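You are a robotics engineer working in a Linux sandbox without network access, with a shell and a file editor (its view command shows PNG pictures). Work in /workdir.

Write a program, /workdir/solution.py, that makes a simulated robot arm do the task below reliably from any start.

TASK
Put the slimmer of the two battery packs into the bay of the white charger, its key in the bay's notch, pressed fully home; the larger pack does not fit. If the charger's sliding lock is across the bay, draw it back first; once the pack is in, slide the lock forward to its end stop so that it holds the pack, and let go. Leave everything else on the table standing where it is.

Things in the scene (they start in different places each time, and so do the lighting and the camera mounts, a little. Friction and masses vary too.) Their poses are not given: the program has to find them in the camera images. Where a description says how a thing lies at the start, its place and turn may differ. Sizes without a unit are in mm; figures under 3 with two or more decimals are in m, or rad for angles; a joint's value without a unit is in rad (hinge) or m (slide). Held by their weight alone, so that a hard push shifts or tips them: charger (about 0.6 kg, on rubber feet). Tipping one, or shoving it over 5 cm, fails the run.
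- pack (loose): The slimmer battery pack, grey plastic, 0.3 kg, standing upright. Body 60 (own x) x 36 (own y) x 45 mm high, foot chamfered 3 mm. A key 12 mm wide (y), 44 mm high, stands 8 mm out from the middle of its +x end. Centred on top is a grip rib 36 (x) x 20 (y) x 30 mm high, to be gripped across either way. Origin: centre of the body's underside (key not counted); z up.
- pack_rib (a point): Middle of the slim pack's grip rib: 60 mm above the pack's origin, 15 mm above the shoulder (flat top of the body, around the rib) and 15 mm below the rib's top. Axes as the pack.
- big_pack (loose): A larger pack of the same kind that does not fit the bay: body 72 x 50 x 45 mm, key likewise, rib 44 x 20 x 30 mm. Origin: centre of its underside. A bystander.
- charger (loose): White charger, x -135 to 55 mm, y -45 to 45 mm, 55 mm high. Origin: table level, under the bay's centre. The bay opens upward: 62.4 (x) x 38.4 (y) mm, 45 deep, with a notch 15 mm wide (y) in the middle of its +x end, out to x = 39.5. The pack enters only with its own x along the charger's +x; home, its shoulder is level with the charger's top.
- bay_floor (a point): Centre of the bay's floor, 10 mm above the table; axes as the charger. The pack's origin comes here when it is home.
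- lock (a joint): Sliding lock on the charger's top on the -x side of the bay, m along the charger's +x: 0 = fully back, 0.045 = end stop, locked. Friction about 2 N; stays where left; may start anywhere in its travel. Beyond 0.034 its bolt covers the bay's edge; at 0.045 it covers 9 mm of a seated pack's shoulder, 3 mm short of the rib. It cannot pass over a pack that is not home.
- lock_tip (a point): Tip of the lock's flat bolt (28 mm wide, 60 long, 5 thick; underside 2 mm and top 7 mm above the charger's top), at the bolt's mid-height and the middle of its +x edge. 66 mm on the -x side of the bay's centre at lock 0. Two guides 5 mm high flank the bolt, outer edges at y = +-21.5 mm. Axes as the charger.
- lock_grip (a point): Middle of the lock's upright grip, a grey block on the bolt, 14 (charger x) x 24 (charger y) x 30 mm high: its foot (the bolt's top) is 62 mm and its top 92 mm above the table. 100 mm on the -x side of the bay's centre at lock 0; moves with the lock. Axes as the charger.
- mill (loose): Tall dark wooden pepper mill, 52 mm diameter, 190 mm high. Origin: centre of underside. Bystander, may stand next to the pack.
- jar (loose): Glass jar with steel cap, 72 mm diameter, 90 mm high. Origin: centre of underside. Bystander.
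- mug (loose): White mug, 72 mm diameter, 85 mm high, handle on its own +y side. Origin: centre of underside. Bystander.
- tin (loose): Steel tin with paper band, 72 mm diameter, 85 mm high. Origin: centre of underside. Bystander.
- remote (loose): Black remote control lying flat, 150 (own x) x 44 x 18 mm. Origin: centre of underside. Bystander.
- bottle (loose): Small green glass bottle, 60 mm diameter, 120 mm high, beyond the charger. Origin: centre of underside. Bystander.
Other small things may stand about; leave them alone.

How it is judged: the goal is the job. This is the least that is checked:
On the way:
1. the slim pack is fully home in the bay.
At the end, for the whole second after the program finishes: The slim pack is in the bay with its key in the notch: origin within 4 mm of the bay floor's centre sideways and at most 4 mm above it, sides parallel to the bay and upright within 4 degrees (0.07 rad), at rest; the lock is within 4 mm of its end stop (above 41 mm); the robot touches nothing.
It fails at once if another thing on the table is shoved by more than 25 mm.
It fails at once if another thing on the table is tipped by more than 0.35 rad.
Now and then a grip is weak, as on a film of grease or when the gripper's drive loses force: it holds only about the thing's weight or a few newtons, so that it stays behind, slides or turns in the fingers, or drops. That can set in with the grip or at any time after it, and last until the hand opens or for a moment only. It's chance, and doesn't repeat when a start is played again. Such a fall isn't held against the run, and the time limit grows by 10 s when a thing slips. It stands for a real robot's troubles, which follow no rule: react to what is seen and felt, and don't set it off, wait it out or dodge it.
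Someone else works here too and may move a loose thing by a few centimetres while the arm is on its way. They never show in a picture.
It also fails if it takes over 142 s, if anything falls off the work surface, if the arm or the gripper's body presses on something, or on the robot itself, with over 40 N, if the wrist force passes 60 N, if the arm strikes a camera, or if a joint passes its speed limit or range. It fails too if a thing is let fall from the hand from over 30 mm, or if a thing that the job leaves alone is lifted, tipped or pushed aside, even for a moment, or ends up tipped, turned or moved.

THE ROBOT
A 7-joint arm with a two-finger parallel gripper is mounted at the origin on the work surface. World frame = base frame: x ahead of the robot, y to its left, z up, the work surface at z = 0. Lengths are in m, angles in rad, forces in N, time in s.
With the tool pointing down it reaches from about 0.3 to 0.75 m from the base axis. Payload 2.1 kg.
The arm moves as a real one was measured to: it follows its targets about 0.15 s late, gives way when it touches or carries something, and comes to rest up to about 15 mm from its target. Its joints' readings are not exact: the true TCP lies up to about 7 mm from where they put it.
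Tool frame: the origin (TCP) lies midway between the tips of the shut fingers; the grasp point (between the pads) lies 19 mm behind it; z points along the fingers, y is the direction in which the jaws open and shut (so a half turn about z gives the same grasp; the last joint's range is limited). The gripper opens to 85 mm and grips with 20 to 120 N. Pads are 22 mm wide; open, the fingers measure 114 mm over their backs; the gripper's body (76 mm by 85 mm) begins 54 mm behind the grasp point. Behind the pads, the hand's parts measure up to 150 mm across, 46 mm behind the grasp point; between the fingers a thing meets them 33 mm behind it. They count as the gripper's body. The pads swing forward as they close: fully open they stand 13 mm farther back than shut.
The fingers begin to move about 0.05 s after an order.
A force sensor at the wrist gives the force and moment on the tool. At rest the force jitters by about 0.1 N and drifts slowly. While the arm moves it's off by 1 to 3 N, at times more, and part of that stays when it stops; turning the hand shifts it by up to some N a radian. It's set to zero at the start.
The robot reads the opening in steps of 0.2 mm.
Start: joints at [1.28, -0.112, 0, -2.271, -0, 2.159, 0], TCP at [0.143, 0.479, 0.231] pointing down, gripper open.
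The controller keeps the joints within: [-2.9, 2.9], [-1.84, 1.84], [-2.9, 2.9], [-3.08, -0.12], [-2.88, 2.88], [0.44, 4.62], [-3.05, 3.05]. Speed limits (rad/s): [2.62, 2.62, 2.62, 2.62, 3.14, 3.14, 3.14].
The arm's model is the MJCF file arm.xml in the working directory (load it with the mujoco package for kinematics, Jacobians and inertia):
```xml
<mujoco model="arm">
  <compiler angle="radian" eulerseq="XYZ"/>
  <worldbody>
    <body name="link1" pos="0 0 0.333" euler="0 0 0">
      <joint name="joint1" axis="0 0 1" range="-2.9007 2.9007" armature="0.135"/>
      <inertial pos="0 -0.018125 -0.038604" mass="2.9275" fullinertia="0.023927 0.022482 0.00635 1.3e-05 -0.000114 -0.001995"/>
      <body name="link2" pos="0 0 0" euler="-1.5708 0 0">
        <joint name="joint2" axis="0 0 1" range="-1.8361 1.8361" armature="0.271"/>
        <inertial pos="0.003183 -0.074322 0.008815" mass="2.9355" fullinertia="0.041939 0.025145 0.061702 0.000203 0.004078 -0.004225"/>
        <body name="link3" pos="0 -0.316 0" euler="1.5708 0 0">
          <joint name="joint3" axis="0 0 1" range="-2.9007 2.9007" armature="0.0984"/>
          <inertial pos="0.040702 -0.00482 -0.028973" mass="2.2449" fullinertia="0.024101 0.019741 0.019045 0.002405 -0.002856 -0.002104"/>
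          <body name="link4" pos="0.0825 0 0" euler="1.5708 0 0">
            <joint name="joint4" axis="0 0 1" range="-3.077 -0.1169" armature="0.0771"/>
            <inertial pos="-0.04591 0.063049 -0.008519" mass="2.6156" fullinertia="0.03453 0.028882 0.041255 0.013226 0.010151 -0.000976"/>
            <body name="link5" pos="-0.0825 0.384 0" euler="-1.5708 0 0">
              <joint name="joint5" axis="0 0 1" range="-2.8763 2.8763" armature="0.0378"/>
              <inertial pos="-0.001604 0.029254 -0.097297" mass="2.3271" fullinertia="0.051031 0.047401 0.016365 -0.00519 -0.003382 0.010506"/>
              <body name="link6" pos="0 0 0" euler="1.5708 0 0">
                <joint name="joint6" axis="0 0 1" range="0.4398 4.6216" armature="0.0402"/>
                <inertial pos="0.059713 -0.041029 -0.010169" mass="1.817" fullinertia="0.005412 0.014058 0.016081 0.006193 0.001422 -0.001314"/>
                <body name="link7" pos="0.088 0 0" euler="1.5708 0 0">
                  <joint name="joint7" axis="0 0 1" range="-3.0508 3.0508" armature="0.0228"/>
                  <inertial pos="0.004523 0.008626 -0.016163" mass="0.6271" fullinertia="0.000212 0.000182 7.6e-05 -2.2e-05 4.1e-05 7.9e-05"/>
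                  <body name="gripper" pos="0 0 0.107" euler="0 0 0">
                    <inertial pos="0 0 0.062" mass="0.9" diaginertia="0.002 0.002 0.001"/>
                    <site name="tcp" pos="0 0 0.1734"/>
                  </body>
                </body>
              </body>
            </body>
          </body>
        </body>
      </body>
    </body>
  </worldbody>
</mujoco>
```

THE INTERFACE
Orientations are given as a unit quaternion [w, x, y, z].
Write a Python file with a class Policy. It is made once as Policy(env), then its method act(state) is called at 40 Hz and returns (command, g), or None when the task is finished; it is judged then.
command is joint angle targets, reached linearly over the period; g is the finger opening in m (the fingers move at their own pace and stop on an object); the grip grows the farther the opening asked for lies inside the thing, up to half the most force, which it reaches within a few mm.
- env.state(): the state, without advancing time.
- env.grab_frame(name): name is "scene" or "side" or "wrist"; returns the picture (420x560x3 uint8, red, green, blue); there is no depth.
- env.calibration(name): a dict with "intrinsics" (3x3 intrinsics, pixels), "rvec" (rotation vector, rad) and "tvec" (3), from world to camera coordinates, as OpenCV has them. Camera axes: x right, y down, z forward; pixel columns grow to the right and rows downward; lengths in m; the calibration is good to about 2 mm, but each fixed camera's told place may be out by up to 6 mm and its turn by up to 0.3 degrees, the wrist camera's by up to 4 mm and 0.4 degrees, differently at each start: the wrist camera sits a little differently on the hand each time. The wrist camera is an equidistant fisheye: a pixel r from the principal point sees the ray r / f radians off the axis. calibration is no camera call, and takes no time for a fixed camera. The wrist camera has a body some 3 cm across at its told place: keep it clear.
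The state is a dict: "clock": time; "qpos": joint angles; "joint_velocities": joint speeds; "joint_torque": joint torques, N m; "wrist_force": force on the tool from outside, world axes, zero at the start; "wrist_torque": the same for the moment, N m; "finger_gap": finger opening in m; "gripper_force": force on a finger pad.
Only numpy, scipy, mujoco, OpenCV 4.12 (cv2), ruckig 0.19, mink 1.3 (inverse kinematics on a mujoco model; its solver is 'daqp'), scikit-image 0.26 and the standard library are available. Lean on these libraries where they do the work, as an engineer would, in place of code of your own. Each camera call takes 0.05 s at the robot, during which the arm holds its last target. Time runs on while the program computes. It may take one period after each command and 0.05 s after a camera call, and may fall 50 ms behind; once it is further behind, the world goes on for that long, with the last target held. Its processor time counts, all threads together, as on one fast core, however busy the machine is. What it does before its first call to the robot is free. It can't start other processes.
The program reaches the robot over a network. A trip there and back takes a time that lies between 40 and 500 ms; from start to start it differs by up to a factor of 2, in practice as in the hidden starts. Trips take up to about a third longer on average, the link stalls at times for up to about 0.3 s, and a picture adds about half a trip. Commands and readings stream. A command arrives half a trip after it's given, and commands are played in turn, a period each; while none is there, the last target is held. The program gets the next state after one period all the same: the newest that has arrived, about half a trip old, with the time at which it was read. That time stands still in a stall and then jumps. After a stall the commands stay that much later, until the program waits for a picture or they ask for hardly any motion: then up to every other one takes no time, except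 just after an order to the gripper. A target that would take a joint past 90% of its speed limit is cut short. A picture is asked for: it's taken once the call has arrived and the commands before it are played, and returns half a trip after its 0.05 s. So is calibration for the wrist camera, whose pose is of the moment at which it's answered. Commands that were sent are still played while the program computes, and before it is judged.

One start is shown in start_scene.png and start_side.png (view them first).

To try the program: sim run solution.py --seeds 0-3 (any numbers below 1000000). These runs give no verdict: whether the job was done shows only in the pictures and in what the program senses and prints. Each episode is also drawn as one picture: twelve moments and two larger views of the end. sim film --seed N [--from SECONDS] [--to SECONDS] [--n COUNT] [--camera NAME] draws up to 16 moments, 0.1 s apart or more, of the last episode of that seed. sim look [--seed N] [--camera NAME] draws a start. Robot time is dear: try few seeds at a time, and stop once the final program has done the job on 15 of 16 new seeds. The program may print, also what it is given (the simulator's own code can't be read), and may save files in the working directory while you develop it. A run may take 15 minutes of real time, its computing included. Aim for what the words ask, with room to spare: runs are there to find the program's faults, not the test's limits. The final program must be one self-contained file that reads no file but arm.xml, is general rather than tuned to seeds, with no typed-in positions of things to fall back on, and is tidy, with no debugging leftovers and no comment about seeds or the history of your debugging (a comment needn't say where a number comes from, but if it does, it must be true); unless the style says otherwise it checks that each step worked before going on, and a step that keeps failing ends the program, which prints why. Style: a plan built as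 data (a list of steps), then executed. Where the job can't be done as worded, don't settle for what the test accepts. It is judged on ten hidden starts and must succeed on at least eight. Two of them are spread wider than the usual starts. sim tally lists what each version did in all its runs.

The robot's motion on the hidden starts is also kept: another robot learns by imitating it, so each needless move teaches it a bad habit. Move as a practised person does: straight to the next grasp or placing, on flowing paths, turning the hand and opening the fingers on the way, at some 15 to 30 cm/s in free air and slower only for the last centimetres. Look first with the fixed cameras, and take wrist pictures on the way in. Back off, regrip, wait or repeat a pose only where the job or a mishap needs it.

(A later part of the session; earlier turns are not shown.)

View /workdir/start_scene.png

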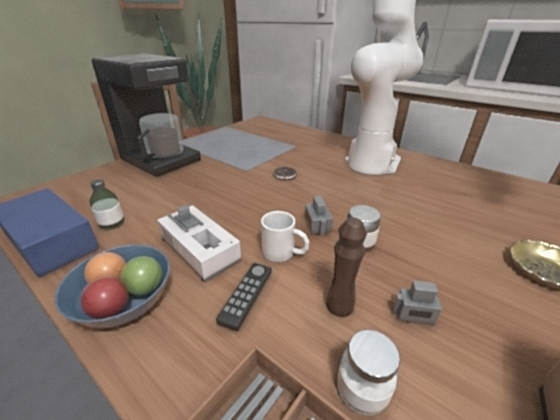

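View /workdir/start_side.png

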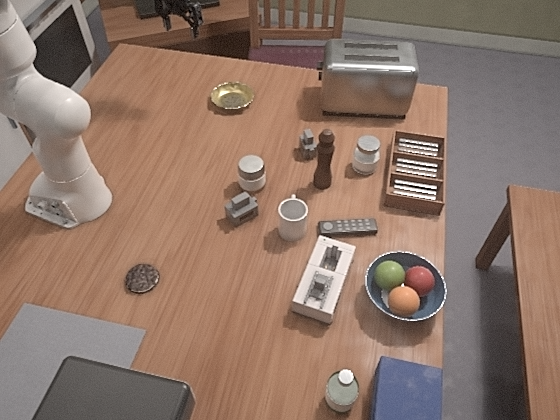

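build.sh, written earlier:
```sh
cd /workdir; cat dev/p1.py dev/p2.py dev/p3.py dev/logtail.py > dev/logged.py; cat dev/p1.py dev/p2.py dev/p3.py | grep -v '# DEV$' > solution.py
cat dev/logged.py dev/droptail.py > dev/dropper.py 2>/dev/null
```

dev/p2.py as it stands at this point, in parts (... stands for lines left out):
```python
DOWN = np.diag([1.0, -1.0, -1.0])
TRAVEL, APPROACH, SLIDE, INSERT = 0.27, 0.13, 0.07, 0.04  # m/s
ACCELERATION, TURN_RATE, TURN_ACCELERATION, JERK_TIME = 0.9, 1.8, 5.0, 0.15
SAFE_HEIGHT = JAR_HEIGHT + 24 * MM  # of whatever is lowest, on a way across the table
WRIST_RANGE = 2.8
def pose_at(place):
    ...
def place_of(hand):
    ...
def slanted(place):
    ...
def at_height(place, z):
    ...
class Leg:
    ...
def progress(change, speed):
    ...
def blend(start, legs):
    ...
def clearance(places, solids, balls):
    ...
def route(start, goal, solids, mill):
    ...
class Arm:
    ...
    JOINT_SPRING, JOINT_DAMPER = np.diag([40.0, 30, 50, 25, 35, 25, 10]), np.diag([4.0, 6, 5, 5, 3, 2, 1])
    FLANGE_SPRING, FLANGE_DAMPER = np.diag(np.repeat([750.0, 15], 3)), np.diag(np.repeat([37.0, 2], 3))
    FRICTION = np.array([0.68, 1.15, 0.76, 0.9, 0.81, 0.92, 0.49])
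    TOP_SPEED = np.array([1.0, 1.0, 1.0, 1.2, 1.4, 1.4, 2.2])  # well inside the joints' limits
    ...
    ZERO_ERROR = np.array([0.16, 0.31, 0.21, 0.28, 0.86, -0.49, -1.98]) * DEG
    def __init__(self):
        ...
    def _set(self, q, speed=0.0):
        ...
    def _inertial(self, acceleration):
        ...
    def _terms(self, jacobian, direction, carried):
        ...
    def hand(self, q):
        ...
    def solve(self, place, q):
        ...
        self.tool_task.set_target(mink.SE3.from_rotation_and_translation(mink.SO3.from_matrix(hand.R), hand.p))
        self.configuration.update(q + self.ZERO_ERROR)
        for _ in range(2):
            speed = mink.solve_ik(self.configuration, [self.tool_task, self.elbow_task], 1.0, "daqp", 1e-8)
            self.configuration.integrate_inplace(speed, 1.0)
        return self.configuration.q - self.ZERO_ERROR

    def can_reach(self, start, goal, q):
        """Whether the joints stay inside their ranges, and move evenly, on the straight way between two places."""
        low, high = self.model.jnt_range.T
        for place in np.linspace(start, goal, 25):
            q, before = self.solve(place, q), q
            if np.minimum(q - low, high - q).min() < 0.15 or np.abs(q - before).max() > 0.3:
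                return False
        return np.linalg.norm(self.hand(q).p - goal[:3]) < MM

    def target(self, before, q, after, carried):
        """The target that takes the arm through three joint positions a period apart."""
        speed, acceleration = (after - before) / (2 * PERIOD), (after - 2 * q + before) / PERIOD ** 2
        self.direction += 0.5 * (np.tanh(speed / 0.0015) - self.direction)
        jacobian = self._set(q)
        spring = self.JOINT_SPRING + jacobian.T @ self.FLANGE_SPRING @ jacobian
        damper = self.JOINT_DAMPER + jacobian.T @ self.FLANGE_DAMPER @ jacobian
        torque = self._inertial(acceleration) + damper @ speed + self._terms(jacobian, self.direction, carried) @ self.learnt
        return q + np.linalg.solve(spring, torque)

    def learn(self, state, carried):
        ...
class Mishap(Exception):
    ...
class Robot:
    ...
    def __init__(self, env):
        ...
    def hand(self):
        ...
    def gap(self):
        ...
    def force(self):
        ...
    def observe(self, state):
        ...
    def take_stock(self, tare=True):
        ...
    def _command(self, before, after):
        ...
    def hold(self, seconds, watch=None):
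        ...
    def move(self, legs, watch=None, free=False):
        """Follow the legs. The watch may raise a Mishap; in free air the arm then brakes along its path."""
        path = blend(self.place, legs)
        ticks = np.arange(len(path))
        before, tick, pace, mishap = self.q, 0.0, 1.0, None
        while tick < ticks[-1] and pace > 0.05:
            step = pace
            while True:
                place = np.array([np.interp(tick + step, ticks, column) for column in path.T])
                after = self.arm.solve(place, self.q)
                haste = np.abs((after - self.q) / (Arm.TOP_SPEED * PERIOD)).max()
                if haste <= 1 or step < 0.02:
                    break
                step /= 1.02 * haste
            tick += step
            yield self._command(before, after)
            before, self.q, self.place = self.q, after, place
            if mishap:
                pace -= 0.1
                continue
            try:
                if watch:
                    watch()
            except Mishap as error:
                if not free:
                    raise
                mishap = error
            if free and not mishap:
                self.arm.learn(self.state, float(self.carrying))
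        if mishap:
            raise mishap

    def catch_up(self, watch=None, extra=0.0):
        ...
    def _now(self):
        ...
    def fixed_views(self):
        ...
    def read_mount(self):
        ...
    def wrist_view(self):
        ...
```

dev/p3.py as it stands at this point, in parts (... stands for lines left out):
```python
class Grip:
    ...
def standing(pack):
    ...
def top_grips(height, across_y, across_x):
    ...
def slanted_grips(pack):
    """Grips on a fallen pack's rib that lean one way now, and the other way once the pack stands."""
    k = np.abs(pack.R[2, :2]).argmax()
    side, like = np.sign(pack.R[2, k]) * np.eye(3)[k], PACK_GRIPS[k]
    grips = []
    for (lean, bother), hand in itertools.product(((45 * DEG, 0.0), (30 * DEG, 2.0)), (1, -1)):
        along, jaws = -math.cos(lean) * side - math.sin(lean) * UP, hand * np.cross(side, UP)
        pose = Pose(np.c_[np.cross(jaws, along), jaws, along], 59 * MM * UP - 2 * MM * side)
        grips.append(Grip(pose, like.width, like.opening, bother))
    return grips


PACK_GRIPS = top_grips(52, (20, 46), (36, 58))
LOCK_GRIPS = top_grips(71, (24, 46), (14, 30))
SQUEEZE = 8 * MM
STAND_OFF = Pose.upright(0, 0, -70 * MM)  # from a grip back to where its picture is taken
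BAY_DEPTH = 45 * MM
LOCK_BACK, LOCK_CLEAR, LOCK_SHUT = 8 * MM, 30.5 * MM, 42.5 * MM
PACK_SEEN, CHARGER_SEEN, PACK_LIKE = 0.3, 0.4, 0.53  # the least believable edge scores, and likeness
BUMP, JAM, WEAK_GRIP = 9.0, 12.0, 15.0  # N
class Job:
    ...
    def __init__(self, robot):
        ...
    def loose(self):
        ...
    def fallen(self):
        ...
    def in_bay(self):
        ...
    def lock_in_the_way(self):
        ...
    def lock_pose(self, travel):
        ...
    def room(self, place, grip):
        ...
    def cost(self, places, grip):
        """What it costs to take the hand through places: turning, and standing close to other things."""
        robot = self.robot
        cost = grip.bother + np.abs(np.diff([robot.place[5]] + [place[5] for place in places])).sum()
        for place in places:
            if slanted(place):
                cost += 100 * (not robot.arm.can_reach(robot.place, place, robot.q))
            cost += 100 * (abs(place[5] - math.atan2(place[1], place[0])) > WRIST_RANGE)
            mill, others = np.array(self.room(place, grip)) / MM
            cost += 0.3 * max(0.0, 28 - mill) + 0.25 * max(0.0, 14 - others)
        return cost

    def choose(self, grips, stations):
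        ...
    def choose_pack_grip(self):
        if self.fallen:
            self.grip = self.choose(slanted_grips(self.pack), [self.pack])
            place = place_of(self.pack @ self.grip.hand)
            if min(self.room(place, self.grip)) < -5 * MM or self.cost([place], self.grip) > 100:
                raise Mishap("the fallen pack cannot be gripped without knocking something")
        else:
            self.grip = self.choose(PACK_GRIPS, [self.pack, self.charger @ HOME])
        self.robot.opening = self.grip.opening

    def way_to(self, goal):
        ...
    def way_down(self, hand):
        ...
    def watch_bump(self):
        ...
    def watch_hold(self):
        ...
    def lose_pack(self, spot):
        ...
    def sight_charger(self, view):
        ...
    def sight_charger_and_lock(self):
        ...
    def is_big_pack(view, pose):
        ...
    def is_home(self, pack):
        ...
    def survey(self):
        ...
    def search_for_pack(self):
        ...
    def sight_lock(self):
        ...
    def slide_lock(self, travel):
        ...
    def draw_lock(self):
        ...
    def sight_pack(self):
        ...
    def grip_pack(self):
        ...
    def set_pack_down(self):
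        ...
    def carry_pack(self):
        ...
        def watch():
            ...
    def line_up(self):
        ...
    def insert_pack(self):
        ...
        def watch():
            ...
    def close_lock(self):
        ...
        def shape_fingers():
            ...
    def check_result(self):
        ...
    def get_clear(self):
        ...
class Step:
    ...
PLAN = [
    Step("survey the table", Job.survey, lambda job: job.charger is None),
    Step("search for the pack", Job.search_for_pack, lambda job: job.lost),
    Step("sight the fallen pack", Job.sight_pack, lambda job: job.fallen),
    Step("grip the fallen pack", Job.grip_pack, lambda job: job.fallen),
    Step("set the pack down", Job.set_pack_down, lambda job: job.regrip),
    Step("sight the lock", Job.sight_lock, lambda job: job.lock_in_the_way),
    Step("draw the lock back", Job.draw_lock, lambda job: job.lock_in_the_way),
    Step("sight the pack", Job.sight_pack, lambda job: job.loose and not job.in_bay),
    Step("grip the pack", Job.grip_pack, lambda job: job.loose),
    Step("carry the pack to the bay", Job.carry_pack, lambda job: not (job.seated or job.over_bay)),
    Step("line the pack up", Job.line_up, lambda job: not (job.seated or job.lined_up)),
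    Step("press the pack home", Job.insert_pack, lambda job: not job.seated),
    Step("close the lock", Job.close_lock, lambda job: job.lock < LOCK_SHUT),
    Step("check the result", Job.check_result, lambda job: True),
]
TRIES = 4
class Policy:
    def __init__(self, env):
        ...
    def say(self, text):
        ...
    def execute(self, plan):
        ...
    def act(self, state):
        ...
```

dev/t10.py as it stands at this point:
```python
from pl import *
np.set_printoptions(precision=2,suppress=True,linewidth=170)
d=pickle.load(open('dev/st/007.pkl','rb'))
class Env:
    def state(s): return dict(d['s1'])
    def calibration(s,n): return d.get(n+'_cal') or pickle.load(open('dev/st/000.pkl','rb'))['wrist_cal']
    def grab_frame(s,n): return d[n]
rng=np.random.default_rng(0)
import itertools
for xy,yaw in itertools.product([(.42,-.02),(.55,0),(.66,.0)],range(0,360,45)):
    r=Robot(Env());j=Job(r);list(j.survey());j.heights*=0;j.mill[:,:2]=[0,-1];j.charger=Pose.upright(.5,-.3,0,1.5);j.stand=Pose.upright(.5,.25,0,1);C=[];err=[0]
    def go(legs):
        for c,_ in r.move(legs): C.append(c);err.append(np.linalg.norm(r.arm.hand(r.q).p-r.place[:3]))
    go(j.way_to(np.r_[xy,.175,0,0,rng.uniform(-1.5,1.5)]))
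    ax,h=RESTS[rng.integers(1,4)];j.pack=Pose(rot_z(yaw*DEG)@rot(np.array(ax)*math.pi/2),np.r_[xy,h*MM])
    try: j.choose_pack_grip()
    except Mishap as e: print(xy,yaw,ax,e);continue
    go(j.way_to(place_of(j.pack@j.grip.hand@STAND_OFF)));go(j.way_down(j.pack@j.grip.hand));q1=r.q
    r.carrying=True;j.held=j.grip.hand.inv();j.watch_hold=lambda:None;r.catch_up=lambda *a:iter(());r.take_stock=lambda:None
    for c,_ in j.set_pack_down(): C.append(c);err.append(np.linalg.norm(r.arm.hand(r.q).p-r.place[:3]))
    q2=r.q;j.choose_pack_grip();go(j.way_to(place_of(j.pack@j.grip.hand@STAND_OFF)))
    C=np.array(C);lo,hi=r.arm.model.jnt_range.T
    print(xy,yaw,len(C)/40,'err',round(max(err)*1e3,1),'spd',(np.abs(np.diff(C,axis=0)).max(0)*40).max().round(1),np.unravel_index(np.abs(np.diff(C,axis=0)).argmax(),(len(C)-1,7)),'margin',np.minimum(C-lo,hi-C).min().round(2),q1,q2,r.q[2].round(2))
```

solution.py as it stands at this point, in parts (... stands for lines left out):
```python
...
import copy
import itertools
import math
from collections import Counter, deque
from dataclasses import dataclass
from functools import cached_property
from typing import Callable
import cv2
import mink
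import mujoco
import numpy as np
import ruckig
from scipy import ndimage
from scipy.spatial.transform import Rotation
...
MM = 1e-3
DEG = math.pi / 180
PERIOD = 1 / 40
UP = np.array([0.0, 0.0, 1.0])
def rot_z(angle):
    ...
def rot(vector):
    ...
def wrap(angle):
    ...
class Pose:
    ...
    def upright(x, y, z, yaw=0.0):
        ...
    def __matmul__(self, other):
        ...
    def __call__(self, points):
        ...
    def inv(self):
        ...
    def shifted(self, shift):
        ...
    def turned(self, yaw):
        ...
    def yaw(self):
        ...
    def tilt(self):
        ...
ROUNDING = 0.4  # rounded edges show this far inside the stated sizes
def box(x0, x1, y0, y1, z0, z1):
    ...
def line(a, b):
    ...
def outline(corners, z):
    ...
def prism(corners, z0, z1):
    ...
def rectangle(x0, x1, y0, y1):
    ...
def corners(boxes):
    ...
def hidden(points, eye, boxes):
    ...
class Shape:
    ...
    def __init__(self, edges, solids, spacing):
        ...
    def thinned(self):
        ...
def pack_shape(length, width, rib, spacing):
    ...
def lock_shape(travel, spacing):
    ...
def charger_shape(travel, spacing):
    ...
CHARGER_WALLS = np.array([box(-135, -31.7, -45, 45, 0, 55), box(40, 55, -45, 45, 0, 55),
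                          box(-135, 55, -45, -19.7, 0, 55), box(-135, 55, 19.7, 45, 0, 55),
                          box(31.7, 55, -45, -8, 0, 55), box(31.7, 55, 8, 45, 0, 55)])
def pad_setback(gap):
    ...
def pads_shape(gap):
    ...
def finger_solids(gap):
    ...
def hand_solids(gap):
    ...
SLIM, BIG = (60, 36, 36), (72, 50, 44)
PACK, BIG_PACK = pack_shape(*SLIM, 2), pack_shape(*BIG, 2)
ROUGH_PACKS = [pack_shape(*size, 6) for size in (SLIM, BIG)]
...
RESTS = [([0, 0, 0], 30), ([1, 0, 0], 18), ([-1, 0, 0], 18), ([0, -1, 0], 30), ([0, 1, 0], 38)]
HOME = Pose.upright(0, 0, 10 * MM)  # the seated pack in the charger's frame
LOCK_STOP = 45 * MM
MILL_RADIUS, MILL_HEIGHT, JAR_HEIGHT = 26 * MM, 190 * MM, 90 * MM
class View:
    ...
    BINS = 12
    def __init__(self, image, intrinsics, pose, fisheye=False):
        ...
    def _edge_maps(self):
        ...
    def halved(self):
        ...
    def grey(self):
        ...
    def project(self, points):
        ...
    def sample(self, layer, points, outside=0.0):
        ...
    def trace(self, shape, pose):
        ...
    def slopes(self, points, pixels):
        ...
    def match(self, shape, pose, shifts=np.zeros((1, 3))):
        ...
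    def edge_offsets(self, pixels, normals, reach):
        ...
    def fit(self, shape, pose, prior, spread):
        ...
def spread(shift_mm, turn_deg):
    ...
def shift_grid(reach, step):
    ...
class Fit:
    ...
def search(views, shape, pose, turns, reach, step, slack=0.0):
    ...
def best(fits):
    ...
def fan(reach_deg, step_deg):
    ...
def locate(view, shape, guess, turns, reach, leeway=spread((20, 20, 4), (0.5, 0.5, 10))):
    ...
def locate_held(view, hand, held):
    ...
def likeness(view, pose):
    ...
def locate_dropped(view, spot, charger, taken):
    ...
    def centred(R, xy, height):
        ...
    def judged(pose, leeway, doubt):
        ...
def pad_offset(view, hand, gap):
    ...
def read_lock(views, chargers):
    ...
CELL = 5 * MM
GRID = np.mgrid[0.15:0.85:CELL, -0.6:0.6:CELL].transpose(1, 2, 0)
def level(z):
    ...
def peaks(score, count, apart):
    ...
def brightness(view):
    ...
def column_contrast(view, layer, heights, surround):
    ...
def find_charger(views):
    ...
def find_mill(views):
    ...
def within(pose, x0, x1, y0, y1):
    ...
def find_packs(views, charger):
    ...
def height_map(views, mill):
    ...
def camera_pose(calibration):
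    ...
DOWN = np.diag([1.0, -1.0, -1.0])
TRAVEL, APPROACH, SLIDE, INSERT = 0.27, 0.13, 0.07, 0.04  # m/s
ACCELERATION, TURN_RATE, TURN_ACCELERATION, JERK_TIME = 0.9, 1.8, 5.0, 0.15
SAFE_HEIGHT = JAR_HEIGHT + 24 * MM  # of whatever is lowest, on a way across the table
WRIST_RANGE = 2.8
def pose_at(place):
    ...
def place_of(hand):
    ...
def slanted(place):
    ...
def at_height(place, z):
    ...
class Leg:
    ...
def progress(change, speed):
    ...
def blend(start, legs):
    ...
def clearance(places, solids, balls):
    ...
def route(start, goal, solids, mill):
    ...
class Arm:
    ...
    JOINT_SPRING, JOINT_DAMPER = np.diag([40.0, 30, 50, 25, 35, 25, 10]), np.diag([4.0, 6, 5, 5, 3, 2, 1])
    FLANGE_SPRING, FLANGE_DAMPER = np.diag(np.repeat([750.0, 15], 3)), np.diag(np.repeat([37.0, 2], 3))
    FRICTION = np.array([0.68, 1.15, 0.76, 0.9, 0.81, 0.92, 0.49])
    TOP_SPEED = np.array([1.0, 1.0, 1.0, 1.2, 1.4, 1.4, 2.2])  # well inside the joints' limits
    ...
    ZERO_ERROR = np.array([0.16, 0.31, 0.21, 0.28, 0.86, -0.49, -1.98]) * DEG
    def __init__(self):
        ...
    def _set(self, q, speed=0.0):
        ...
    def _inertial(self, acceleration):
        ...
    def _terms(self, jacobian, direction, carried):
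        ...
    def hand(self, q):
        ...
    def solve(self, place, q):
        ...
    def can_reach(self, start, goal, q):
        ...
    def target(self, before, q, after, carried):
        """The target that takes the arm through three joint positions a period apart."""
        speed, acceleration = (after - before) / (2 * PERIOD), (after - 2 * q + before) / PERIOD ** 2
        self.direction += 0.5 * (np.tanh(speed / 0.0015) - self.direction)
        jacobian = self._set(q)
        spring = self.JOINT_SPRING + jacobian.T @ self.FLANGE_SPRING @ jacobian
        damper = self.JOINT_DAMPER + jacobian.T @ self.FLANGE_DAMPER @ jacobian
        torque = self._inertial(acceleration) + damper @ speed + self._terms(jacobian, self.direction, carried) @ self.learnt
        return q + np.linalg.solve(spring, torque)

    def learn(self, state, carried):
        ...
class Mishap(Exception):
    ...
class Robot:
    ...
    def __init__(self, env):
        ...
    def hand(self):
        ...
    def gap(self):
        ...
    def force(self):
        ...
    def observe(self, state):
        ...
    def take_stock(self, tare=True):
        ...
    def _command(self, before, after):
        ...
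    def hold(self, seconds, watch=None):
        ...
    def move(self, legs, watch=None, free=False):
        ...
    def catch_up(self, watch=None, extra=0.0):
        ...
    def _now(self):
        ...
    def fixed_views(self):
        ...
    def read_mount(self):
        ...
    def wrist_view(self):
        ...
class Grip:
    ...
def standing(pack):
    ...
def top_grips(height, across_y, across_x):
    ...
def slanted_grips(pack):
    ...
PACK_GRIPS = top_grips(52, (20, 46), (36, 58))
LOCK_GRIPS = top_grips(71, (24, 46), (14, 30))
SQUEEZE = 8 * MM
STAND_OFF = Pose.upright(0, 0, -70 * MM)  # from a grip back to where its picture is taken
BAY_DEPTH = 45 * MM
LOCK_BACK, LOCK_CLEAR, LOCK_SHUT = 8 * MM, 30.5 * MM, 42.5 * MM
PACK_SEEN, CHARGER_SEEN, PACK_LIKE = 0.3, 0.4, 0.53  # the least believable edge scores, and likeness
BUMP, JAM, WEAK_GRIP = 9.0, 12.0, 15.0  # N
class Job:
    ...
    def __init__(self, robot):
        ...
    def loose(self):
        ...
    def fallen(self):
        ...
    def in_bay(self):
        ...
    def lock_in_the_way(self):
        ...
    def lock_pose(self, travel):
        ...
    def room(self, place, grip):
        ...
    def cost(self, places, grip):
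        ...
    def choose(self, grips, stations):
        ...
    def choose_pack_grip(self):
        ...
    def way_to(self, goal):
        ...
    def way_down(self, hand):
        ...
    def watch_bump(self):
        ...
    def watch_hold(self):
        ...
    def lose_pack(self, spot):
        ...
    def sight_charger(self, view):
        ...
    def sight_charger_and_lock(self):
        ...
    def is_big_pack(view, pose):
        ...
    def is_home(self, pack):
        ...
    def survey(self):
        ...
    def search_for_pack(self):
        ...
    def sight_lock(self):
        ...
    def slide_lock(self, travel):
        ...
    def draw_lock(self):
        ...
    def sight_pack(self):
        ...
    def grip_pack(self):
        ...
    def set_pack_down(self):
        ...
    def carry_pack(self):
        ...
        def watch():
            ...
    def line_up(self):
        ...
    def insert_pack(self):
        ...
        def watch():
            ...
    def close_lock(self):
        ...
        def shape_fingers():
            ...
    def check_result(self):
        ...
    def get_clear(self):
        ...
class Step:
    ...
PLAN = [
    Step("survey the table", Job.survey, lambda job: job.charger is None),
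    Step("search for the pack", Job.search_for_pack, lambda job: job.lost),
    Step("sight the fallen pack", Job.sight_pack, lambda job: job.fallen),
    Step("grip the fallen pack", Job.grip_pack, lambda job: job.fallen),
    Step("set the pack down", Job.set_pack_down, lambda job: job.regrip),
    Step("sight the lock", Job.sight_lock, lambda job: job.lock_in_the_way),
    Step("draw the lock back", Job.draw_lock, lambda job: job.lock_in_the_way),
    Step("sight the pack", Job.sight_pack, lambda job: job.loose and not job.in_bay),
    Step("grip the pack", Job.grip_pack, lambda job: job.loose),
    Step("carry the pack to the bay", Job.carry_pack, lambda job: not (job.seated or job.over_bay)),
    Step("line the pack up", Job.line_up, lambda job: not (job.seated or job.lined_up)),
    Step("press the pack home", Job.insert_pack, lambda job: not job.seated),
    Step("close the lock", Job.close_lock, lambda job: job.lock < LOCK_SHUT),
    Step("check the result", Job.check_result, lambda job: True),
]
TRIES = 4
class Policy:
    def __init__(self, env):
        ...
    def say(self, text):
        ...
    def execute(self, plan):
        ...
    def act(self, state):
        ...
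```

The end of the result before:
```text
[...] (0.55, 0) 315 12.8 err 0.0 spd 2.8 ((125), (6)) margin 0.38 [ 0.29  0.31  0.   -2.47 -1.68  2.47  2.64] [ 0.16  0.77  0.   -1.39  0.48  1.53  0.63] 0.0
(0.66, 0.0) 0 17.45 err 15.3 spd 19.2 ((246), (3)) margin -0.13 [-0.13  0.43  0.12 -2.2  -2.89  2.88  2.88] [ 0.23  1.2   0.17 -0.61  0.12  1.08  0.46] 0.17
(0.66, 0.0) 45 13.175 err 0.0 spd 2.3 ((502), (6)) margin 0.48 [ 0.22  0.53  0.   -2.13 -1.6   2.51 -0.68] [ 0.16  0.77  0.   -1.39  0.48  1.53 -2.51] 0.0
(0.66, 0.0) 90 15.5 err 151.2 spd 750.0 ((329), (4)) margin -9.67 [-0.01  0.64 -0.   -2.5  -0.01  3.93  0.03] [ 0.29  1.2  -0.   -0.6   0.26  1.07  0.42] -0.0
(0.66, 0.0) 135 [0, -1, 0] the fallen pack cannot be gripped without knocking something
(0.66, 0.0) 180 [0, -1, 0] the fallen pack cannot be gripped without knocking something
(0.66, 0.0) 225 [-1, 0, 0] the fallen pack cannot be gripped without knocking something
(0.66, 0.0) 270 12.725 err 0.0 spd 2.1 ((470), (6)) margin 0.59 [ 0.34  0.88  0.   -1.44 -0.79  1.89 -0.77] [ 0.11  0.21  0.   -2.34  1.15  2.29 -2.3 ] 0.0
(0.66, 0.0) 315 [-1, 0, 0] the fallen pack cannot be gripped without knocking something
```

```bash
cd /workdir; python - <<'E'
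def sub(s,a,b):
    assert a in s,a
    return s.replace(a,b)
s=open('dev/p2.py').read()
a=s.index("    def can_reach");b=s.index("    def target(")
s=s[:a]+'''    def can_follow(self, path, q):
        """Whether a path is within reach, with the joints inside their ranges and the wrist off its singularity."""
        low, high = self.model.jnt_range.T
        for place in path[(len(path) - 1) % 4::4]:
            q, before = self.solve(place, q), q
            bent = q[3] < -0.65 and q[5] < 3.3
            if not bent or np.minimum(q - low, high - q).min() < 0.05 or np.abs(q - before).max() > 0.4:
                return False
        return True

'''+s[b:]
s=sub(s,"        ticks = np.arange(len(path))\n","        if not self.arm.can_follow(path, self.q):\n            raise Mishap(\"the way is out of the arm's reach\")\n        ticks = np.arange(len(path))\n")
open('dev/p2.py','w').write(s)
s=open('dev/p3.py').read()
s=sub(s,"                cost += 100 * (not robot.arm.can_reach(robot.place, place, robot.q))\n","""                legs = self.way_to(place_of(pose_at(place) @ STAND_OFF)) + [Leg(place, APPROACH)]
                cost += 100 * (not robot.arm.can_follow(blend(robot.place, legs), robot.q))
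""")
s=sub(s,"the fallen pack cannot be gripped without knocking something","the fallen pack's rib is out of reach, or too near other things")
s=sub(s,"((45 * DEG, 0.0), (30 * DEG, 2.0))","((45 * DEG, 0.0), (30 * DEG, 2.0), (20 * DEG, 5.0))")
s=sub(s,"59 * MM * UP","60 * MM * UP")
open('dev/p3.py','w').write(s)
s=open('dev/t10.py').read()
s=s.replace("    go(j.way_to(place_of(j.pack@j.grip.hand@STAND_OFF)));go(j.way_down(j.pack@j.grip.hand));q1=r.q","    go(j.way_to(place_of(j.pack@j.grip.hand@STAND_OFF)));go(j.way_down(j.pack@j.grip.hand));q1=r.q")
s=s.replace("    for c,_ in j.set_pack_down(): C.append(c);err.append(np.linalg.norm(r.arm.hand(r.q).p-r.place[:3]))","    try:\n      for c,_ in j.set_pack_down(): C.append(c);err.append(np.linalg.norm(r.arm.hand(r.q).p-r.place[:3]))\n    except Mishap as e: print(xy,yaw,'down',e);continue")
open('dev/t10.py','w').write(s)
E
sh dev/build.sh; OMP_NUM_THREADS=1 python dev/t10.py | sed 's/np.int64//g'
```

```text
(0.42, -0.02) 0 12.825 err 0.0 spd 2.7 ((456), (6)) margin 0.3 [ 0.44  0.39  0.   -2.35 -0.87  2.14 -0.39] [ 0.11  0.21  0.   -2.34  1.15  2.29 -2.3 ] 0.0
(0.42, -0.02) 45 13.05 err 0.0 spd 2.7 ((464), (6)) margin 0.3 [-0.32  0.69  0.   -1.77  0.31  1.74  0.33] [ 0.8   0.2   0.   -2.36 -1.21  2.31  2.37] 0.0
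(0.42, -0.02) 90 13.075 err 0.0 spd 2.7 ((465), (6)) margin 0.3 [-0.04  0.81  0.   -1.55 -0.04  1.58  0.02] [ 0.8   0.2   0.   -2.36 -1.21  2.31  2.37] 0.0
(0.42, -0.02) 135 12.575 err 0.0 spd 2.4 ((118), (6)) margin 0.22 [-0.32  0.67  0.   -1.78  0.31  1.72 -2.81] [ 0.8   0.2   0.   -2.36 -1.21  2.31 -0.77] 0.0
(0.42, -0.02) 180 12.375 err 0.0 spd 2.7 ((155), (3)) margin 0.3 [-0.04  0.79  0.   -1.55 -0.04  1.56  0.01] [ 0.8   0.2   0.   -2.36 -1.21  2.31  2.37] 0.0
Traceback (most recent call last):
  File "/workdir/dev/t10.py", line 23, in <module>
    q2=r.q;j.choose_pack_grip();go(j.way_to(place_of(j.pack@j.grip.hand@STAND_OFF)))
                                ~~^^^^^^^^^^^^^^^^^^^^^^^^^^^^^^^^^^^^^^^^^^^^^^^^^^
  File "/workdir/dev/t10.py", line 13, in go
    for c,_ in r.move(legs): C.append(c);err.append(np.linalg.norm(r.arm.hand(r.q).p-r.place[:3]))
               ~~~~~~^^^^^^
  File "/workdir/solution.py", line 830, in move
    raise Mishap("the way is out of the arm's reach")
solution.Mishap: the way is out of the arm's reach
```

```bash
cd /workdir; wc -l solution.py; python - <<'E'
s=open('dev/t10.py').read()
s=s.replace("    q2=r.q;j.choose_pack_grip();go(j.way_to(place_of(j.pack@j.grip.hand@STAND_OFF)))","""    q2=r.q;j.choose_pack_grip();legs=j.way_to(place_of(j.pack@j.grip.hand@STAND_OFF))
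    try: go(legs)
    except Mishap:
        q=r.q;Q=[q]
        for p in blend(r.place,legs)[::4]: q=r.arm.solve(p,q);Q.append(q)
        print('BACK FAILS',np.min(Q,0),np.max(Q,0),np.abs(np.diff(Q,axis=0)).max(0))""")
open('dev/t10.py','w').write(s)
E
OMP_NUM_THREADS=1 python dev/t10.py | sed 's/np.int64//g'
```

```text
1361 solution.py
(0.42, -0.02) 0 12.825 err 0.0 spd 2.7 ((456), (6)) margin 0.3 [ 0.44  0.39  0.   -2.35 -0.87  2.14 -0.39] [ 0.11  0.21  0.   -2.34  1.15  2.29 -2.3 ] 0.0
(0.42, -0.02) 45 13.05 err 0.0 spd 2.7 ((464), (6)) margin 0.3 [-0.32  0.69  0.   -1.77  0.31  1.74  0.33] [ 0.8   0.2   0.   -2.36 -1.21  2.31  2.37] 0.0
(0.42, -0.02) 90 13.075 err 0.0 spd 2.7 ((465), (6)) margin 0.3 [-0.04  0.81  0.   -1.55 -0.04  1.58  0.02] [ 0.8   0.2   0.   -2.36 -1.21  2.31  2.37] 0.0
(0.42, -0.02) 135 12.575 err 0.0 spd 2.4 ((118), (6)) margin 0.22 [-0.32  0.67  0.   -1.78  0.31  1.72 -2.81] [ 0.8   0.2   0.   -2.36 -1.21  2.31 -0.77] 0.0
(0.42, -0.02) 180 12.375 err 0.0 spd 2.7 ((155), (3)) margin 0.3 [-0.04  0.79  0.   -1.55 -0.04  1.56  0.01] [ 0.8   0.2   0.   -2.36 -1.21  2.31  2.37] 0.0
BACK FAILS [ 0.32  0.01  0.   -2.59 -0.02  2.39 -2.36] [ 0.46  0.21  0.   -2.18  1.83  2.85 -0.5 ] [0.05 0.05 0.   0.12 0.53 0.16 0.52]
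(0.42, -0.02) 225 10.975 err 0.0 spd 1.8 ((238), (5)) margin 0.3 [ 0.25  0.64  0.   -1.83 -0.39  1.76 -0.29] [ 0.32  0.04  0.   -2.58  1.83  2.67 -2.36] 0.0
(0.42, -0.02) 270 [1, 0, 0] the fallen pack's rib is out of reach, or too near other things
(0.42, -0.02) 315 12.4 err 0.0 spd 2.0 ((116), (4)) margin 0.07 [ 0.37  0.08  0.   -2.83 -1.76  2.43  2.85] [ 0.16  0.77  0.   -1.39  0.48  1.53  0.63] 0.0
(0.55, 0) 0 12.825 err 0.0 spd 2.7 ((456), (6)) margin 0.49 [ 0.39  0.64  0.   -1.9  -0.83  2.02 -0.58] [ 0.11  0.21  0.   -2.34  1.15  2.29 -2.3 ] 0.0
(0.55, 0) 45 13.925 err 0.0 spd 2.7 ((487), (6)) margin 0.35 [-0.2   0.8   0.   -1.49  0.28  1.85  0.48] [ 0.94  0.34  0.   -2.32 -1.37  2.06  2.63] 0.0
(0.55, 0) 90 13.9 err 0.0 spd 4.7 ((167), (3)) margin 0.35 [-0.01  0.96  0.   -1.18 -0.02  1.63  0.04] [ 0.94  0.34  0.   -2.32 -1.37  2.06  2.63] 0.0
(0.55, 0) 135 13.225 err 0.0 spd 2.3 ((238), (3)) margin 0.35 [-0.2   0.78  0.   -1.5   0.27  1.83  0.49] [ 0.94  0.34  0.   -2.32 -1.37  2.06  2.63] 0.0
(0.55, 0) 180 12.7 err 0.0 spd 2.3 ((482), (6)) margin 0.41 [-0.4   0.64  0.   -1.9   0.79  2.03  0.65] [ 0.77  0.75  0.   -1.42 -0.52  1.55  2.58] 0.0
(0.55, 0) 225 13.65 err 0.0 spd 2.7 ((476), (6)) margin 0.35 [-0.2   0.8   0.   -1.49  0.28  1.85  0.48] [ 0.94  0.34  0.   -2.32 -1.37  2.06  2.63] 0.0
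(0.55, 0) 270 [1, 0, 0] the fallen pack's rib is out of reach, or too near other things
(0.55, 0) 315 12.775 err 0.0 spd 2.8 ((125), (6)) margin 0.38 [ 0.29  0.31  0.   -2.47 -1.68  2.47  2.64] [ 0.16  0.77  0.   -1.39  0.48  1.53  0.63] 0.0
(0.66, 0.0) 0 12.25 err 0.0 spd 1.8 ((464), (6)) margin 0.59 [-0.01  0.41  0.   -2.35 -0.03  3.12  0.05] [-0.07  0.81  0.   -1.63  0.92  1.53  0.62] 0.0
(0.66, 0.0) 45 13.2 err 0.0 spd 2.3 ((503), (6)) margin 0.48 [ 0.22  0.53  0.   -2.13 -1.59  2.51 -0.68] [ 0.16  0.77  0.   -1.39  0.48  1.53 -2.51] 0.0
(0.66, 0.0) 90 13.2 err 0.0 spd 1.9 ((139), (6)) margin 0.59 [-0.01  0.45  0.   -2.34 -0.04  3.15  0.05] [-0.07  0.81  0.   -1.63  0.92  1.53  0.62] 0.0
(0.66, 0.0) 135 14.3 err 0.0 spd 4.6 ((254), (3)) margin 0.25 [-0.14  1.04  0.   -1.01  0.19  1.77  0.61] [ 1.03  0.47  0.   -2.27 -1.42  1.89  2.75] 0.0
(0.66, 0.0) 180 [0, -1, 0] the fallen pack's rib is out of reach, or too near other things
(0.66, 0.0) 225 14.55 err 0.0 spd 6.0 ((165), (3)) margin 0.25 [-0.14  1.06  0.   -1.    0.19  1.79  0.61] [ 1.03  0.47  0.   -2.27 -1.42  1.89  2.75] 0.0
(0.66, 0.0) 270 12.7 err 0.0 spd 2.1 ((469), (6)) margin 0.59 [ 0.34  0.88  0.   -1.44 -0.79  1.89 -0.77] [ 0.11  0.21  0.   -2.34  1.15  2.29 -2.3 ] 0.0
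BACK FAILS [ 0.02 -0.1   0.   -2.74 -0.02  2.05 -2.9 ] [ 0.46  0.25  0.   -2.16  2.07  2.81  1.07] [0.07 0.07 0.   0.09 0.33 0.14 0.47]
(0.66, 0.0) 315 12.075 err 0.0 spd 4.1 ((259), (3)) margin 0.1 [ 0.13  1.06  0.   -1.   -0.23  1.78 -0.54] [ 0.02  0.25  0.   -2.67  2.07  2.05 -2.9 ] 0.0
```

```bash
cd /workdir; sed -i 's/bent = q\[3\] < -0.65/bent = q[3] < -0.7/; s/np.abs(q - before).max() > 0.4:/np.abs(q - before).max() > 0.7:/; s/self._inertial(acceleration) + damper/self._inertial(np.clip(acceleration, -7, 7)) + damper/' dev/p2.py; sh dev/build.sh; wc -l dev/p?.py; grep -n "^def \|^class \|    def " solution.py | awk -F'[ (]+' '{print $2=="def"?$3:$2}' | sort | uniq -d; sim run dev/dropper.py --seeds 13-20 | grep -v "drawn\|survey"
```

```text
  567 dev/p1.py
  343 dev/p2.py
  460 dev/p3.py
   10 dev/pj.py
   18 dev/pl.py
 1398 total
__init__
hand
watch
seed 13: ran (33.91 s, 3.46 s of it while the program computed)
  peaks (forces smoothed over 0.04 s; joint_speed as a share of its limit): {'wrist_N': 5.27, 'joint_speed': 0.29}; upsets: ['pack was moved 32 mm at 12.2 s']
  printed:
    LOG 215221.02
      1.6 s  sight the lock
      charger [ 559.4 -194.4   -2. ] 78.3 [0.  0.4] 0.77
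      lock 0.043000000000000003
      6.2 s  draw the lock back
      charger [ 558.4 -194.1   -1.8] 78.2 [0.1 0. ] 0.66
      lock 0.012
      9.1 s  sight the pack
      pack [ 5.110e+02  3.915e+02 -1.000e-01] -112.3 [0.1 0.2] [0.89, 0.82] mount [ 1.1 -2.8 -4.4]
     13.6 s  grip the pack
      grip [-0.3  0.4  0. ] 0.018876 61 [ 0.   0.2 -2.1] room [0.057 0.013]
     15.6 s  carry the pack to the bay
      INJECT at tick -140
     19.1 s  line the pack up
      held [-0.3  0.1 -2. ] [ 0.  -0.2  0.2] 0.51
      charger [ 5.593e+02 -1.908e+02 -4.000e-01] 78.2 [ 0.  -0.2] 0.76
     19.8 s  press the pack home
     21.1 s  mishap: the pack slipped out of the fingers
     21.5 s  search for the pack
      charger [ 5.594e+02 -1.892e+02 -1.000e-01] 78.2 [-0.1 -0.4] 0.69
      found [ 556.4 -207.1   51.8] [-0.5   0.05  0.87] 82 0.51
     23.4 s  grip the pack
      grip [-1.5  0.5  0.3] 0.034944 62 [0.5 0.4 2. ] room [0.293 0.042]
     26.4 s  mishap: the fingers did not close on the rib
     27.1 s  search for the pack
      found [ 790.7 -458.5   37.8] [-1.    0.02 -0.01] 63 0.37
     29.0 s  mishap: the pack is not here
     29.0 s  search for the pack
      found [ 7.180e+02 -4.004e+02  1.000e-01] [-0.01  0.01  1.  ] -58 0.68
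     31.6 s  sight the pack
     31.6 s  mishap: the way is out of the arm's reach
     31.6 s  sight the pack
     31.6 s  mishap: the way is out of the arm's reach
     31.6 s  sight the pack
     31.6 s  mishap: the way is out of the arm's reach
     31.6 s  sight the pack
     31.6 s  mishap: the way is out of the arm's reach
     31.6 s  giving up: 'sight the pack' failed 4 times, last because the way is out of the arm's reach
seed 14: ran (41.33 s, 1.69 s of it while the program computed)
  peaks (forces smoothed over 0.04 s; joint_speed as a share of its limit): {'wrist_N': 9.2, 'joint_speed': 0.59}
  printed:
    LOG 215220.64
      1.6 s  sight the lock
      charger [ 523.9 -300.3   -0.6] 112.6 [-0.1  0.1] 0.72
      lock 0.033
      6.7 s  draw the lock back
      charger [ 523.3 -300.2   -0.9] 112.5 [-0.1 -0.2] 0.65
      lock 0.01175
      9.3 s  sight the pack
      pack [484.7 362.   -3.2] -155.9 [0.3 0. ] [0.87, 0.9] mount [ 3.  -1.4 -3.1]
     13.9 s  grip the pack
      grip [ 0.  -0.5  0.3] 0.019032 59 [ 0.4 -0.9  3.7] room [0.262 0.021]
     15.7 s  carry the pack to the bay
      INJECT at tick 45
     17.8 s  mishap: the pack slipped out of the fingers
     17.8 s  search for the pack
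      found [503.8 218.4  -1.1] [ 0.01 -0.01  1.  ] -109 0.96
     19.6 s  sight the pack
      pack [504.1 219.6  -3.1] -108.0 [ 0.5 -0. ] [0.71, 0.6] mount [ 3.  -1.4 -3.1]
     21.9 s  grip the pack
      grip [0.2 0.4 0.7] 0.034944 62 [-0.1  0.6 -0.8] room [ 0.121 -0.002]
     23.7 s  carry the pack to the bay
     26.7 s  line the pack up
      held [0.1 0.1 0.8] [ 0.7 -0.2  0.1] 0.47
      charger [ 5.239e+02 -2.980e+02 -3.000e-01] 112.5 [ 0.1 -0.2] 0.72
     27.5 s  press the pack home
      seat [ 1.  -1.1 -1.1] [-2.6  1.4  9.6]
     30.8 s  close the lock
     34.1 s  check the result
      charger [ 5.213e+02 -2.956e+02 -1.000e-01] 112.7 [ 0.4 -0.3] 0.8
      lock 0.00475
      seated [-0.9  0.9 12.5] 0.46
     35.7 s  mishap: the lock is not at its end stop
     35.7 s  close the lock
     38.1 s  check the result
      charger [ 5.135e+02 -2.766e+02 -1.000e-01] 112.7 [ 0.6 -0.3] 0.8
      lock 0.04475
      seated [-1.6  1.1 13.3] 0.54
     39.6 s  done: the pack is home and locked
seed 15: ran (13.93 s, 1.31 s of it while the program computed)
  peaks (forces smoothed over 0.04 s; joint_speed as a share of its limit): {'wrist_N': 6.01, 'joint_speed': 0.28}
  printed:
    LOG 215220.91
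      1.8 s  sight the pack
      pack [653.7 201.9  -1.4] 54.4 [ 0.1 -0.4] [0.95, 0.85] mount [ 0.9  3.1 -4.5]
      5.7 s  grip the pack
      grip [1.7 1.1 0.9] 0.018876 61 [-0.1 -0.1 -2.1] room [0.162 0.079]
      7.7 s  carry the pack to the bay
      INJECT at tick 30
      9.4 s  mishap: the pack slipped out of the fingers
      9.4 s  search for the pack
      found [608.1 225.5  18.5] [ 0.   -1.   -0.01] 88 0.94
     11.5 s  sight the fallen pack
     11.5 s  mishap: the fallen pack's rib is out of reach, or too near other things
     11.5 s  sight the fallen pack
     11.5 s  mishap: the fallen pack's rib is out of reach, or too near other things
     11.5 s  sight the fallen pack
     11.5 s  mishap: the fallen pack's rib is out of reach, or too near other things
     11.5 s  sight the fallen pack
     11.5 s  mishap: the fallen pack's rib is out of reach, or too near other things
     11.5 s  giving up: 'sight the fallen pack' failed 4 times, last because the fallen pack's rib is out of reach, or too near other things
seed 16: ran (31.4 s, 5.22 s of it while the program computed)
  peaks (forces smoothed over 0.04 s; joint_speed as a share of its limit): {'wrist_N': 4.56, 'joint_speed': 0.6}; upsets: ['pack was moved 20 mm at 3.7 s']
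  printed:
    LOG 215220.59
      1.5 s  sight the pack
      pack [543.7 146.9  -0.8] 54.2 [-0.1  0.1] [0.92, 0.82] mount [ 3.6  0.1 -4. ]
      5.0 s  grip the pack
      grip [-0.   0.6  0.7] 0.018876 60 [0.1 0.  0.6] room [0.036 0.024]
      6.8 s  carry the pack to the bay
      INJECT at tick -170
      9.9 s  line the pack up
      held [-0.9  0.5 -7.2] [-0.1  0.4  0.3] 0.52
      charger [ 619.8 -159.     1.5] 83.2 [-0. -0.] 0.79
     10.7 s  press the pack home
     11.4 s  mishap: the pack slipped out of the fingers
     11.4 s  search for the pack
      charger [ 618.8 -158.3    0.9] 83.1 [ 0.  -0.2] 0.66
      found [624.7 -91.5  14.4] [ 0.01  1.   -0.02] -7 0.45
     12.9 s  grip the pack
      grip [ 0.1 -0.1  1. ] 0.034788 61 [0.7 0.6 2. ] room [0.125 0.087]
     16.0 s  mishap: the fingers did not close on the rib
     16.7 s  search for the pack
      found [7.530e+02 2.618e+02 2.000e-01] [ 0. -0.  1.] -22 0.69
     18.6 s  sight the pack
      pack [817.8 238.4   3.6] 179.8 [-0.1  0.1] [0.07, 0.1] mount [ 3.6  0.1 -4. ]
     22.4 s  mishap: the slim pack is not under the hand
     22.4 s  search for the pack
      found [ 631.2 -130.7   18.3] [ 0. -1.  0.] -91 0.31
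     25.6 s  mishap: the pack is not here
     25.6 s  search for the pack
      found [854.4  -1.1  30.1] [ 1.   -0.    0.01] 151 0.34
     28.9 s  mishap: the pack is not here
     28.9 s  search for the pack
     28.9 s  mishap: there is nowhere left to look for the pack
     28.9 s  search for the pack
     28.9 s  mishap: there is nowhere left to look for the pack
     28.9 s  giving up: 'search for the pack' failed 4 times, last because there is nowhere left to look for the pack
seed 17: ran (24.03 s, 1.72 s of it while the program computed)
  peaks (forces smoothed over 0.04 s; joint_speed as a share of its limit): {'wrist_N': 5.81, 'joint_speed': 0.25}
  printed:
    LOG 215240.41
      1.6 s  sight the pack
      pack [580.9 317.7  -3.8] 86.0 [0.2 0.5] [0.84, 0.78] mount [-0.8 -0.1 -4.1]
      5.1 s  grip the pack
      grip [0.5 1.5 0.4] 0.019032 59 [ 0.6 -0.3 -1.3] room [0.162 0.067]
      7.0 s  carry the pack to the bay
      INJECT at tick -140
     10.2 s  line the pack up
      held [ 1.  -0.5  2.9] [-0.5 -0.7  0. ] 0.55
      charger [ 588.9 -221.8    0.8] 84.2 [ 0. -0.] 0.77
     11.1 s  press the pack home
     12.4 s  mishap: the pack slipped out of the fingers
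     12.8 s  search for the pack
      charger [ 589.7 -223.7    0.8] 83.8 [0.  0.2] 0.82
      found [ 585.9 -240.6   48.8] [-0.31  0.05  0.95] 84 0.45
     14.4 s  grip the pack
      grip [-0.7 -0.3  0.1] 0.018876 61 [ 0.2 -0.2  0.4] room [0.192 0.033]
     17.4 s  press the pack home
      seat [ 0.4  0.5 -0. ] [-1.4  1.1  5.7]
     18.8 s  close the lock
     20.8 s  check the result
      charger [ 5.897e+02 -2.216e+02 -1.000e-01] 83.7 [-0.   0.3] 0.77
      lock 0.04475
      seated [-0.7 -1.3 12.7] 0.54
     22.4 s  done: the pack is home and locked
seed 18: ran (29.62 s, 1.97 s of it while the program computed)
  peaks (forces smoothed over 0.04 s; joint_speed as a share of its limit): {'wrist_N': 6.81, 'joint_speed': 0.67}; upsets: ['pack was moved 35 mm at 4.8 s']
  printed:
    LOG 215269.89
      1.5 s  sight the lock
      charger [ 613.6 -192.7   -2.2] 67.9 [0.2 0.1] 0.76
      lock 0.0325
      6.5 s  draw the lock back
      charger [ 613.3 -192.1   -2. ] 67.9 [ 0.1 -0.3] 0.69
      lock 0.011
      9.2 s  sight the pack
      pack [497.1 -47.1  -1.3] -41.9 [0.1 0.1] [0.93, 0.79] mount [ 3.  -1.4 -6.1]
     12.0 s  grip the pack
      grip [-0.2 -0.1  0.5] 0.018876 59 [-0.2  0.1  0.4] room [0.116 0.052]
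     13.9 s  carry the pack to the bay
      INJECT at tick -140
     16.0 s  line the pack up
      held [-0.1  0.  -2.3] [-0.1  0.1 -0.1] 0.52
      charger [ 613.1 -192.4   -0.9] 67.8 [ 0.1 -0.2] 0.79
     16.8 s  press the pack home
     17.9 s  mishap: the pack slipped out of the fingers
     18.4 s  search for the pack
      charger [ 610.3 -190.7   -1. ] 69.0 [0. 0.] 0.8
      found [ 608.5 -190.    41. ] [0.05 0.04 1.  ] 68 0.42
     19.9 s  grip the pack
      grip [-0.1  0.1  0.4] 0.018876 60 [-0.3  0.2  0.7] room [0.319 0.049]
     22.9 s  press the pack home
      seat [0.1 0.  0.2] [-1.6  0.7  5.8]
     24.2 s  close the lock
     26.5 s  check the result
      charger [ 611.2 -188.3   -2.1] 68.7 [0.1 0.2] 0.77
      lock 0.0445
      seated [-1.4  2.1 10.1] 0.54
     28.0 s  done: the pack is home and locked
seed 19: ran (13.58 s, 1.43 s of it while the program computed)
  peaks (forces smoothed over 0.04 s; joint_speed as a share of its limit): {'wrist_N': 5.57, 'joint_speed': 0.41}
  printed:
    LOG 215271.73
      1.8 s  sight the pack
      pack [479.6 398.2   1.8] -112.8 [-0.1  0.1] [0.83, 0.89] mount [ 2.2  1.4 -2.1]
      5.2 s  grip the pack
      grip [0.3 0.2 0.7] 0.01872 62 [ 0.4 -0.  -1.4] room [0.135 0.032]
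      7.0 s  carry the pack to the bay
      INJECT at tick 60
      9.6 s  mishap: the pack slipped out of the fingers
      9.6 s  search for the pack
      found [510.1 156.   33.8] [-1.    0.01 -0.03] 97 0.99
     11.4 s  sight the fallen pack
     11.4 s  mishap: the fallen pack's rib is out of reach, or too near other things
     11.4 s  sight the fallen pack
     11.4 s  mishap: the fallen pack's rib is out of reach, or too near other things
     11.4 s  sight the fallen pack
     11.4 s  mishap: the fallen pack's rib is out of reach, or too near other things
     11.4 s  sight the fallen pack
     11.4 s  mishap: the fallen pack's rib is out of reach, or too near other things
     11.4 s  giving up: 'sight the fallen pack' failed 4 times, last because the fallen pack's rib is out of reach, or too near other things
seed 20: ran (14.66 s, 1.79 s of it while the program computed)
  peaks (forces smoothed over 0.04 s; joint_speed as a share of its limit): {'wrist_N': 5.69, 'joint_speed': 0.37}; upsets: ['pack was moved 26 mm at 4.2 s']
  printed:
    LOG 215272.49
      1.8 s  sight the pack
      pack [613.6 270.    0. ] 150.6 [-0.1 -0.6] [0.92, 0.83] mount [ 1.2 -0.7 -3.6]
      5.6 s  grip the pack
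      grip [0.  0.8 0.3] 0.018876 61 [0.5 0.2 1.4] room [0.087 0.017]
      7.8 s  carry the pack to the bay
      INJECT at tick 45
      9.9 s  mishap: the pack slipped out of the fingers
      9.9 s  search for the pack
      found [571.9  93.5  18.4] [-0.01  1.   -0.02] 18 0.69
     11.9 s  sight the fallen pack
     11.9 s  mishap: the fallen pack's rib is out of reach, or too near other things
     11.9 s  sight the fallen pack
     11.9 s  mishap: the fallen pack's rib is out of reach, or too near other things
     11.9 s  sight the fallen pack
     11.9 s  mishap: the fallen pack's rib is out of reach, or too near other things
     11.9 s  sight the fallen pack
     11.9 s  mishap: the fallen pack's rib is out of reach, or too near other things
     11.9 s  giving up: 'sight the fallen pack' failed 4 times, last because the fallen pack's rib is out of reach, or too near other things
8 run
```

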